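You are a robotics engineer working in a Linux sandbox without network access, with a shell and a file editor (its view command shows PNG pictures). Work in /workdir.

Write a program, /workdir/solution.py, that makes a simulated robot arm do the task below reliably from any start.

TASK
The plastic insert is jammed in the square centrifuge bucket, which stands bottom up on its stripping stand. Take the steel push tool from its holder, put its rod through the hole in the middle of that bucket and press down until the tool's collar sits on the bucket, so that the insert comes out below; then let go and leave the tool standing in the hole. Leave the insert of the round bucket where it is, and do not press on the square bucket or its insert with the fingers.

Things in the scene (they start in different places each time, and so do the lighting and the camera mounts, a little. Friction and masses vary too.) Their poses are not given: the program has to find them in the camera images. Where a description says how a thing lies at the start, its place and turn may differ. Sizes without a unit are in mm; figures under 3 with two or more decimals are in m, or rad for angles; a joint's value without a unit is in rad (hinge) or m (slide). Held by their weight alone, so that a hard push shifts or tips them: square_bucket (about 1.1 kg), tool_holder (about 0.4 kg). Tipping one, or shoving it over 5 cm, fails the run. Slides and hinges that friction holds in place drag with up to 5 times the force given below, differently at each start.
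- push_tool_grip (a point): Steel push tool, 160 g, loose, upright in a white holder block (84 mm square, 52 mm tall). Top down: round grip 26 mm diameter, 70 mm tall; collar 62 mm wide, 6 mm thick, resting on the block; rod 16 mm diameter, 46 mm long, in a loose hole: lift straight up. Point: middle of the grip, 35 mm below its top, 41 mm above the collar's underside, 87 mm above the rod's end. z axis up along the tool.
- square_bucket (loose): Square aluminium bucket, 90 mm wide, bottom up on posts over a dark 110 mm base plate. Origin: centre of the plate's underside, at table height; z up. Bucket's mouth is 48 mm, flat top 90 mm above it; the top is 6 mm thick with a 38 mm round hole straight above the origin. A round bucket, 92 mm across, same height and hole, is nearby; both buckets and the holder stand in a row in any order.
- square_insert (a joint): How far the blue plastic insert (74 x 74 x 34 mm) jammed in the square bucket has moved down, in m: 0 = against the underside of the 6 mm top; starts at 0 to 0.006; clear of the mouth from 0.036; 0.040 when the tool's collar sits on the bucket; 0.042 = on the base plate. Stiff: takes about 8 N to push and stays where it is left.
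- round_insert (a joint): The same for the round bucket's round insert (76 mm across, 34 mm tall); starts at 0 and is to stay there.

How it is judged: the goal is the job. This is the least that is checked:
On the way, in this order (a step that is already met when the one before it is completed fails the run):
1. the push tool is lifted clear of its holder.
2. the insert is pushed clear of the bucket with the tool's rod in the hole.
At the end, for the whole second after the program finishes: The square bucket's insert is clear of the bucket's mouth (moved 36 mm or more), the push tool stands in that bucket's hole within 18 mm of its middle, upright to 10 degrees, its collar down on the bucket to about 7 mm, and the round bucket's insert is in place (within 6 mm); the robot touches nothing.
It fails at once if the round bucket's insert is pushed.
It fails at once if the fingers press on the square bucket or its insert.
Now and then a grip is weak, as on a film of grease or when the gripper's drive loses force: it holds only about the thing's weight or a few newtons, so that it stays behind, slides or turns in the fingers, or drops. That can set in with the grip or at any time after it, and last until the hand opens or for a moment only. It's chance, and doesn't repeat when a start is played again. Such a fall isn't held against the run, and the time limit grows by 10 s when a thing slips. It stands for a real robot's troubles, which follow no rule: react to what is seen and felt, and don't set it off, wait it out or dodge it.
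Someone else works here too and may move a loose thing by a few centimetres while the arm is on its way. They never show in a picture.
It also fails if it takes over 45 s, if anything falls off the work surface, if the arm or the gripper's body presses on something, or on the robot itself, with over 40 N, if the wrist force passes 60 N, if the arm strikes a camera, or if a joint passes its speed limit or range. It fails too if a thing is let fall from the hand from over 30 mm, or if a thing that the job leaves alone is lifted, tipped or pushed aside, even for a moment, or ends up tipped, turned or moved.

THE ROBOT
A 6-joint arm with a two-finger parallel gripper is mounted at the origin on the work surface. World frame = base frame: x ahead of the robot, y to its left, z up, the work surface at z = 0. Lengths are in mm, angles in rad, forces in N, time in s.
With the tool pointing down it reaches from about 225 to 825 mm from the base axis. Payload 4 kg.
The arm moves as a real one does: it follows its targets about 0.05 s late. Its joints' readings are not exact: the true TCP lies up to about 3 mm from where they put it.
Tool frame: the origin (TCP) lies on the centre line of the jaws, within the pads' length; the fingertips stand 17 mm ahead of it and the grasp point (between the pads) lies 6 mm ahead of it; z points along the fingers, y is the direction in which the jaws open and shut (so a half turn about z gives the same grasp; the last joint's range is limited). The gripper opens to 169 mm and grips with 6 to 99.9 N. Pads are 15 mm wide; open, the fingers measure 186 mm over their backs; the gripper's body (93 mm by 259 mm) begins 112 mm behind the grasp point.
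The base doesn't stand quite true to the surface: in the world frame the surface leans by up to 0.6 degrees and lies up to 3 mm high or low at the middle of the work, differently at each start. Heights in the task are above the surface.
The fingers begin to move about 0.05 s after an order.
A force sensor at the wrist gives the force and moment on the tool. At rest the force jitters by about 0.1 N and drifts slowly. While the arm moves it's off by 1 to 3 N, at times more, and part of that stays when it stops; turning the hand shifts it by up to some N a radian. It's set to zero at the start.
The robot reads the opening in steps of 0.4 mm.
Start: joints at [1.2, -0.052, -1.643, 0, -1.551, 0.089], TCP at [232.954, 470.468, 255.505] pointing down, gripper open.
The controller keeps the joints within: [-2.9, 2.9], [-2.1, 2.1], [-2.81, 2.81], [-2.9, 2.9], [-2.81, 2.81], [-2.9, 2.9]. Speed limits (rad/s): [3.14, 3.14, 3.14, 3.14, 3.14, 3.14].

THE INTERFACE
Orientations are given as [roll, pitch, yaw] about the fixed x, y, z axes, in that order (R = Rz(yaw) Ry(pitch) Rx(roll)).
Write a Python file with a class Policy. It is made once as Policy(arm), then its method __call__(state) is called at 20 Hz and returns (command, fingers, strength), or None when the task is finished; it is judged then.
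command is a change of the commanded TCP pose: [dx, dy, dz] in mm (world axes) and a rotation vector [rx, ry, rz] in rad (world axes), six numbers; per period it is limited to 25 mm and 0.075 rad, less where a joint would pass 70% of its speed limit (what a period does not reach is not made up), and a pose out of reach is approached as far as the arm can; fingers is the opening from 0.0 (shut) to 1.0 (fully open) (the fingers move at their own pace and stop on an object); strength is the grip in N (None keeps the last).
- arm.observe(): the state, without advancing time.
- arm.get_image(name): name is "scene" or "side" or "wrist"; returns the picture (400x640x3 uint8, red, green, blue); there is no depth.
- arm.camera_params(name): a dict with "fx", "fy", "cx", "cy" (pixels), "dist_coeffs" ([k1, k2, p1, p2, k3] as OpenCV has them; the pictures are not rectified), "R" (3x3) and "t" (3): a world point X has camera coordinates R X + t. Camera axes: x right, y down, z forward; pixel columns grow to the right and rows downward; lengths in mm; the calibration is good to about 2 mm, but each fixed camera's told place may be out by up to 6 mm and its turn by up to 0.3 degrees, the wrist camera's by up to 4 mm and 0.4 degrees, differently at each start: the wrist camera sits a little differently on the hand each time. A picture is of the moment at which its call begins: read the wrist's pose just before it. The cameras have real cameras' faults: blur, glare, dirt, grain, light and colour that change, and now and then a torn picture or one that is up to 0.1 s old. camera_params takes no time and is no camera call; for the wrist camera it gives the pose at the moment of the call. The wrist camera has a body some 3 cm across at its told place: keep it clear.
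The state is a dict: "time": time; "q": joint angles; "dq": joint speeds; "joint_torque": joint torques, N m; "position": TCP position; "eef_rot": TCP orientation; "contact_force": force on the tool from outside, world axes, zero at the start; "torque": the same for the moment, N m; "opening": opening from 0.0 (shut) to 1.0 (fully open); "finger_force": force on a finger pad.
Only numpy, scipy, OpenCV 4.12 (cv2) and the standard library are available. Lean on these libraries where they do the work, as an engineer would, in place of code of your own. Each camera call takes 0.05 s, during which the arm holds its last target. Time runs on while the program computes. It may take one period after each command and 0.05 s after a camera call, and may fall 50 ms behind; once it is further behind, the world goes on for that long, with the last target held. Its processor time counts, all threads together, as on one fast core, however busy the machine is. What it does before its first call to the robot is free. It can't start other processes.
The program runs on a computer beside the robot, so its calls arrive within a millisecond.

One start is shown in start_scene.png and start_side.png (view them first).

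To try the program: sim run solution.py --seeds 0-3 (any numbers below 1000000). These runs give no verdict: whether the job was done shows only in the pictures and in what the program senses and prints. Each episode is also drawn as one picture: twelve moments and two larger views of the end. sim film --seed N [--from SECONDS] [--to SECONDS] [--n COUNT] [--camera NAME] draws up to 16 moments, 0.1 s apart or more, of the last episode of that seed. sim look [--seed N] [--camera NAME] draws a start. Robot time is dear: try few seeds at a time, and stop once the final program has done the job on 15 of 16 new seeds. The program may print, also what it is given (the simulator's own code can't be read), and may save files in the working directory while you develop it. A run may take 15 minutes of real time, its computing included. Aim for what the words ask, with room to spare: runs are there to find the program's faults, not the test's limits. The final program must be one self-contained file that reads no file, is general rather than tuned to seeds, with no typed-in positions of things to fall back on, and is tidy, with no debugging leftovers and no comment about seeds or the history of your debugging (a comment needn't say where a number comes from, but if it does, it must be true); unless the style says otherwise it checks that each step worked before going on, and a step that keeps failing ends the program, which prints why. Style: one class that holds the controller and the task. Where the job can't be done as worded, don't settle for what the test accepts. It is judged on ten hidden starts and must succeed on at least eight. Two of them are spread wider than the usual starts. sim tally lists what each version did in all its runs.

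```bash
cd /workdir; ls -la; sim --help; nproc; python3 -V
```

View /workdir/start_scene.png

View /workdir/start_side.png

```text
total 668
drwxr-xr-x  3 agent agent   4096 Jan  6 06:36 .
drwxr-xr-x 23 root  root    4096 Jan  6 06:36 ..
drwxr-xr-x  2 agent agent   4096 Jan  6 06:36 pics
-rw-r--r--  1 agent agent 388762 Jan  1  1970 start_scene.png
-rw-r--r--  1 agent agent 281963 Jan  1  1970 start_side.png
usage: sim [-h] {run,look,film,tally} ...

positional arguments:
  {run,look,film,tally}

options:
  -h, --help            show this help message and exit
4
Python 3.13.15
```

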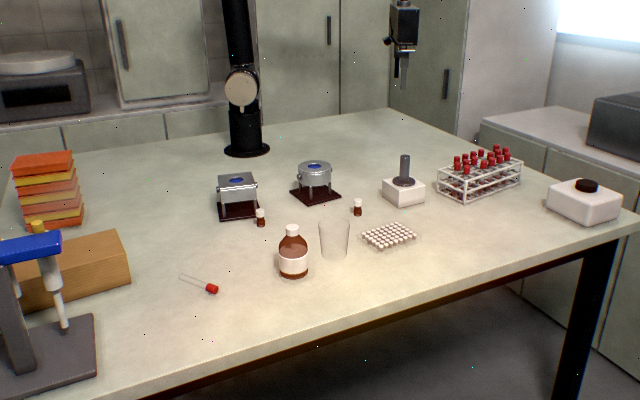

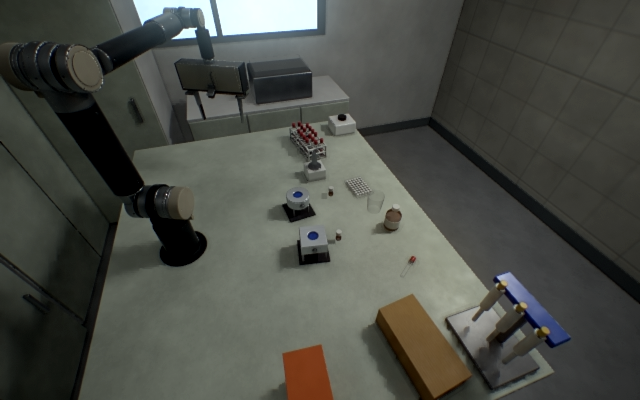

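```bash
cd /workdir; for c in run look film tally; do sim $c --help; done; ls pics; for s in 1 2 3; do sim look --seed $s; done; sim look --seed 0 --camera wrist
```

```text
usage: sim run [-h] [--seeds SEEDS] [--film] program

positional arguments:
  program

options:
  -h, --help     show this help message and exit
  --seeds SEEDS
  --film
usage: sim look [-h] [--seed SEED] [--camera CAMERA]

options:
  -h, --help       show this help message and exit
  --seed SEED
  --camera CAMERA
usage: sim film [-h] [--seed SEED] [--from START] [--to STOP] [--n N]
                [--camera CAMERA]

options:
  -h, --help       show this help message and exit
  --seed SEED
  --from START
  --to STOP
  --n N
  --camera CAMERA
usage: sim tally [-h] [program]

positional arguments:
  program

options:
  -h, --help  show this help message and exit
picture: /workdir/pics/look_1.png
picture: /workdir/pics/look_2.png
picture: /workdir/pics/look_3.png
picture: /workdir/pics/look_4.png
```

View /workdir/pics/look_1.png

View /workdir/pics/look_2.png

View /workdir/pics/look_3.png

View /workdir/pics/look_4.png

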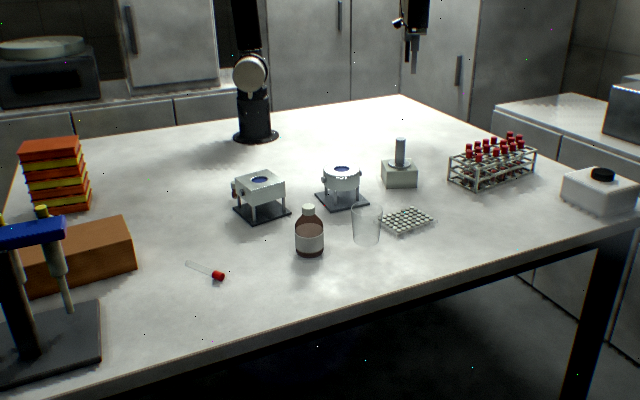

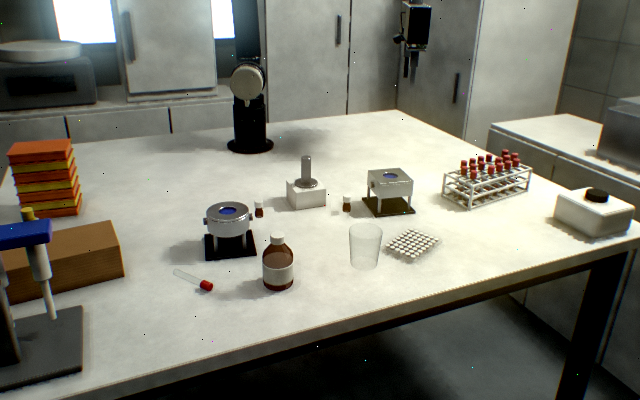

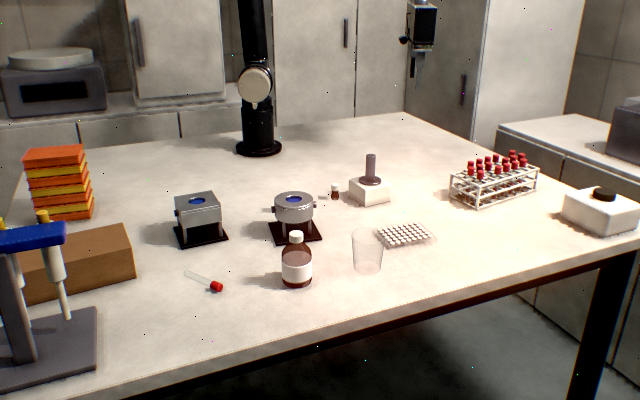

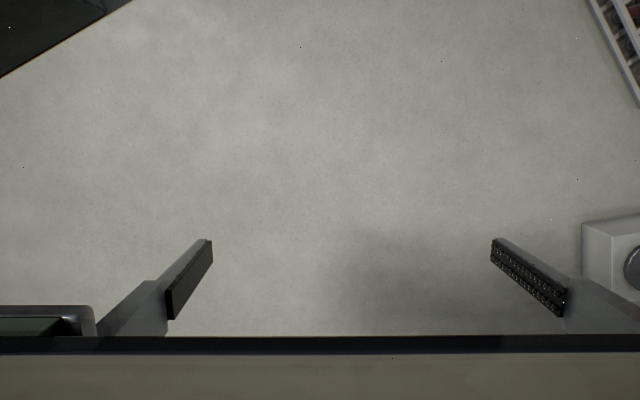

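```bash
cd /workdir; mkdir -p d; cat > probe.py <<'E'
import numpy as np, cv2
from scipy.spatial.transform import Rotation as Rot
np.set_printoptions(precision=3,suppress=True)
class Policy:
    def __init__(s,arm):
        s.arm=arm
    def __call__(s,st):
        print(st)
        for n in ['scene','side','wrist']:
            c=s.arm.camera_params(n); print(n,c)
            R=np.array(c['R']);t=np.array(c['t']);print('C',-R.T@t)
        Rt=Rot.from_euler('xyz',st['eef_rot']).as_matrix()
        print(Rt); print('cam in tool',Rt.T@(-R.T@t-st['position']), '\n',Rt.T@R.T)
        return None
E
sim run probe.py --seeds 0
```

```text
seed 0: ran (1.3 s)
  peaks (forces smoothed over 0.04 s; joint_speed as a share of its limit): {'wrist_N': 0.08, 'joint_speed': 0.0}
  printed:
    {'time': 0.0, 'q': array([ 1.2  , -0.05 , -1.645,  0.004, -1.549,  0.089]), 'dq': array([ 0.001,  0.   , -0.001, -0.001, -0.001, -0.   ]), 'joint_torque': array([  1.379, -20.657,  22.15 ,  -1.357,  -0.031,   0.102]), 'position': array([231.782, 470.777, 252.899]), 'eef_rot': array([-3.138,  0.003,  1.111]), 'contact_force': array([0., 0., 0.]), 'torque': array([-0., -0.,  0.]), 'finger_force': 0.0, 'opening': 1.0000709723207948}
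    scene {'fx': 489.59, 'fy': 489.59, 'cx': 316.41, 'cy': 177.19, 'dist_coeffs': array([0., 0., 0., 0., 0.]), 'R': array([[ 0.392,  0.92 ,  0.012],
           [ 0.365, -0.144, -0.92 ],
           [-0.844,  0.365, -0.392]]), 't': array([-207.445, -119.742, 1748.486])}
    C [1601.225 -464.709  578.534]
    side {'fx': 291.1222222222222, 'fy': 291.1222222222222, 'cx': 322.73333333333335, 'cy': 202.82222222222222, 'dist_coeffs': array([0., 0., 0., 0., 0.]), 'R': array([[ 0.936, -0.351, -0.014],
           [-0.244, -0.622, -0.744],
           [ 0.253,  0.7  , -0.668]]), 't': array([-502.985,  193.832, 1077.385])}
    C [ 245.941 -810.304  856.88 ]
    wrist {'fx': 388.57, 'fy': 388.52, 'cx': 314.81, 'cy': 204.15, 'dist_coeffs': array([-0.05 ,  0.052, -0.   ,  0.001, -0.015]), 'R': array([[ 0.896, -0.444, -0.003],
           [-0.431, -0.871,  0.235],
           [-0.107, -0.209, -0.972]]), 't': array([ 22.906, 480.677, 589.947])}
    C [249.683 552.358 460.621]
    [[ 0.444  0.896 -0.004]
     [ 0.896 -0.444 -0.001]
     [-0.003 -0.003 -1.   ]]
    cam in tool [  80.392  -20.846 -207.911] 
     [[-0.    -0.973 -0.232]
     [ 1.    -0.001  0.001]
     [-0.001 -0.232  0.973]]
1 run
```

```bash
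cd /workdir; cat > probe.py <<'E'
import numpy as np, cv2, pickle, glob
from scipy.spatial.transform import Rotation as Rot
class Policy:
    def __init__(s,arm):
        s.arm=arm; s.g=s.run(); s.n=len(glob.glob('d/survey*.pkl')); s.out=[]
    def __call__(s,st):
        s.st=st
        if not hasattr(s,'p'): s.p=np.array(st['position']); s.R=Rot.from_euler('xyz',st['eef_rot'])
        return next(s.g,None)
    def snap(s,n):
        st=s.arm.observe(); c=s.arm.camera_params(n); s.out.append((n,st,c,s.arm.get_image(n)))
    def move(s,p,yaw,T,f=1.0):
        p0=s.p.copy();R0=s.R; rv=(Rot.from_euler('xyz',[np.pi,0,yaw])*R0.inv()).as_rotvec(); N=int(T*20)
        for i in range(1,N+1):
            u=i/N;u=u*u*(3-2*u); q=p0+(np.array(p)-p0)*u; R=Rot.from_rotvec(rv*u)*R0
            c=np.r_[q-s.p,(R*s.R.inv()).as_rotvec()]; s.p=q;s.R=R
            yield c,f,None
        for i in range(5): yield np.zeros(6),f,None
        print(s.st['time'],s.st['position'].round(1),s.st['eef_rot'].round(3),s.st['q'].round(2),s.st['contact_force'].round(2),s.st['opening'])
    def run(s):
        s.snap('scene');s.snap('side');s.snap('wrist')
        yield from s.move([500,30,340],0,2.2)
        s.snap('wrist')
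        pickle.dump(s.out,open('d/survey%02d.pkl'%s.n,'wb'))
E
sim run probe.py --seeds 0-7
cat > mont.py <<'E'
import numpy as np,cv2
def mont(ims,fn,cols=2):
    ims=list(ims)
    while len(ims)%cols: ims.append(np.zeros_like(ims[0]))
    cv2.imwrite(fn,np.vstack([np.hstack(ims[i:i+cols]) for i in range(0,len(ims),cols)])[...,::-1])
E
python3 -c "
import pickle,glob;from mont import *
mont([pickle.load(open(f,'rb'))[3][3] for f in sorted(glob.glob('d/survey*.pkl'))],'m.png')"
```

View /workdir/m.png

```text
seed 0: ran (3.95 s)
  peaks (forces smoothed over 0.04 s; joint_speed as a share of its limit): {'wrist_N': 2.08, 'joint_speed': 0.25}
  printed:
    2.6 [500.9  29.8 342.6] [ 3.138e+00 -3.000e-03 -1.000e-03] [ 0.16 -0.1  -1.53 -0.   -1.71  0.16] [ 0.34 -0.43 -0.41] 1.0000709723207948
seed 1: ran (3.95 s)
  peaks (forces smoothed over 0.04 s; joint_speed as a share of its limit): {'wrist_N': 1.7, 'joint_speed': 0.25}
  printed:
    2.6 [501.   29.5 341.3] [ 3.138 -0.    -0.004] [ 0.15 -0.1  -1.53 -0.   -1.71  0.16] [-0.22  0.41 -0.22] 1.0000709723207948
seed 2: ran (3.95 s)
  peaks (forces smoothed over 0.04 s; joint_speed as a share of its limit): {'wrist_N': 2.11, 'joint_speed': 0.25}
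  printed:
    2.6 [501.   30.  341.3] [ 3.138e+00 -1.000e-03 -0.000e+00] [ 0.16 -0.1  -1.53 -0.   -1.71  0.16] [ 0.   -0.34 -0.06] 1.0000709723207948
seed 3: ran (3.95 s)
  peaks (forces smoothed over 0.04 s; joint_speed as a share of its limit): {'wrist_N': 2.35, 'joint_speed': 0.25}
  printed:
    2.6 [501.1  29.1 341.3] [ 3.138e+00 -1.000e-03 -2.000e-03] [ 0.15 -0.1  -1.53 -0.   -1.71  0.16] [-0.01 -0.45 -0.76] 1.0000709723207948
seed 4: ran (3.95 s)
  peaks (forces smoothed over 0.04 s; joint_speed as a share of its limit): {'wrist_N': 1.79, 'joint_speed': 0.25}
  printed:
    2.6 [501.   29.3 342.6] [ 3.138e+00 -2.000e-03 -4.000e-03] [ 0.15 -0.1  -1.53 -0.   -1.71  0.16] [ 0.25  0.83 -0.01] 1.0000709723207948
seed 5: ran (3.95 s)
  peaks (forces smoothed over 0.04 s; joint_speed as a share of its limit): {'wrist_N': 1.28, 'joint_speed': 0.25}
  printed:
    2.6 [501.5  30.  341.3] [ 3.138e+00 -1.000e-03 -1.000e-03] [ 0.16 -0.1  -1.53 -0.   -1.71  0.16] [ 0.5  -0.54  0.27] 1.0000709723207948
seed 6: ran (3.95 s)
  peaks (forces smoothed over 0.04 s; joint_speed as a share of its limit): {'wrist_N': 1.41, 'joint_speed': 0.25}
  printed:
    2.6 [501.   29.4 341.3] [ 3.138e+00  1.000e-03 -4.000e-03] [ 0.15 -0.1  -1.53 -0.   -1.71  0.16] [ 0.2  -0.36  0.09] 1.0000709723207948
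seed 7: ran (3.95 s)
  peaks (forces smoothed over 0.04 s; joint_speed as a share of its limit): {'wrist_N': 2.29, 'joint_speed': 0.25}
  printed:
    2.6 [501.   30.1 341.3] [ 3.138e+00 -1.000e-03 -0.000e+00] [ 0.16 -0.1  -1.53 -0.   -1.71  0.16] [-0.31 -0.13 -0.01] 1.0000709723207948
seed 0 drawn, picture: /workdir/pics/film_9_0.png
seed 1 drawn, picture: /workdir/pics/film_9_1.png
seed 2 drawn, picture: /workdir/pics/film_9_2.png
seed 3 drawn, picture: /workdir/pics/film_9_3.png
seed 4 drawn, picture: /workdir/pics/film_9_4.png
seed 5 drawn, picture: /workdir/pics/film_9_5.png
seed 6 drawn, picture: /workdir/pics/film_9_6.png
seed 7 drawn, picture: /workdir/pics/film_9_7.png
8 run
```

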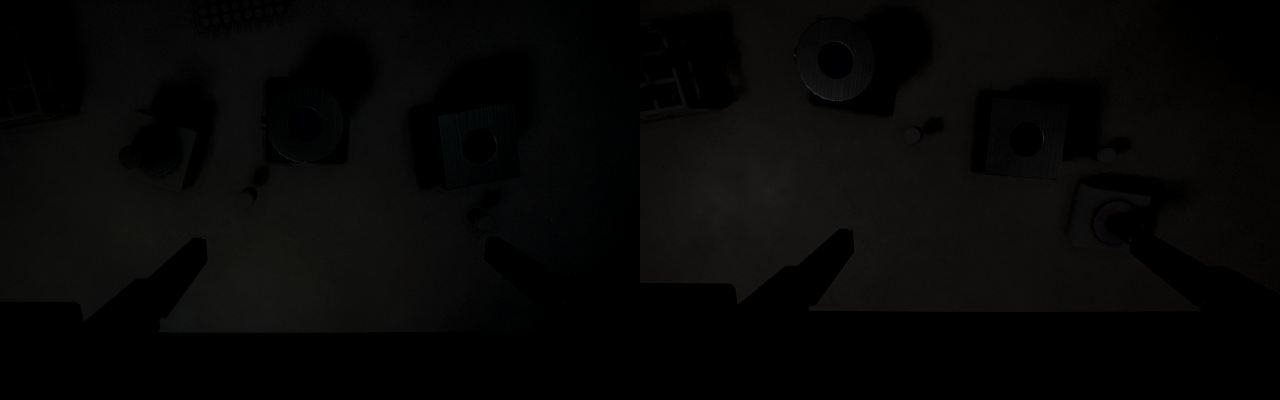

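```bash
cd /workdir; ls d; python3 -c "
import pickle,glob;from mont import *
L=[x for f in sorted(glob.glob('d/survey*.pkl')) for x in pickle.load(open(f,'rb'))]
for x in L: print(x[0],x[1]['time'],x[3].mean(),x[3].max())
mont([x[3] for x in L],'m.png')"
```

View /workdir/m.png

View /workdir/pics/film_9_0.png

```text
survey00.pkl
survey01.pkl
scene 0.0 98.27225 255
side 0.05 75.35151302083334 255
wrist 0.1 5.166276041666666 17
wrist 2.6 6.115516927083333 34
scene 0.0 102.1752578125 255
side 0.05 154.06709895833333 255
wrist 0.1 5.848348958333333 23
wrist 2.6 7.466334635416667 54
```

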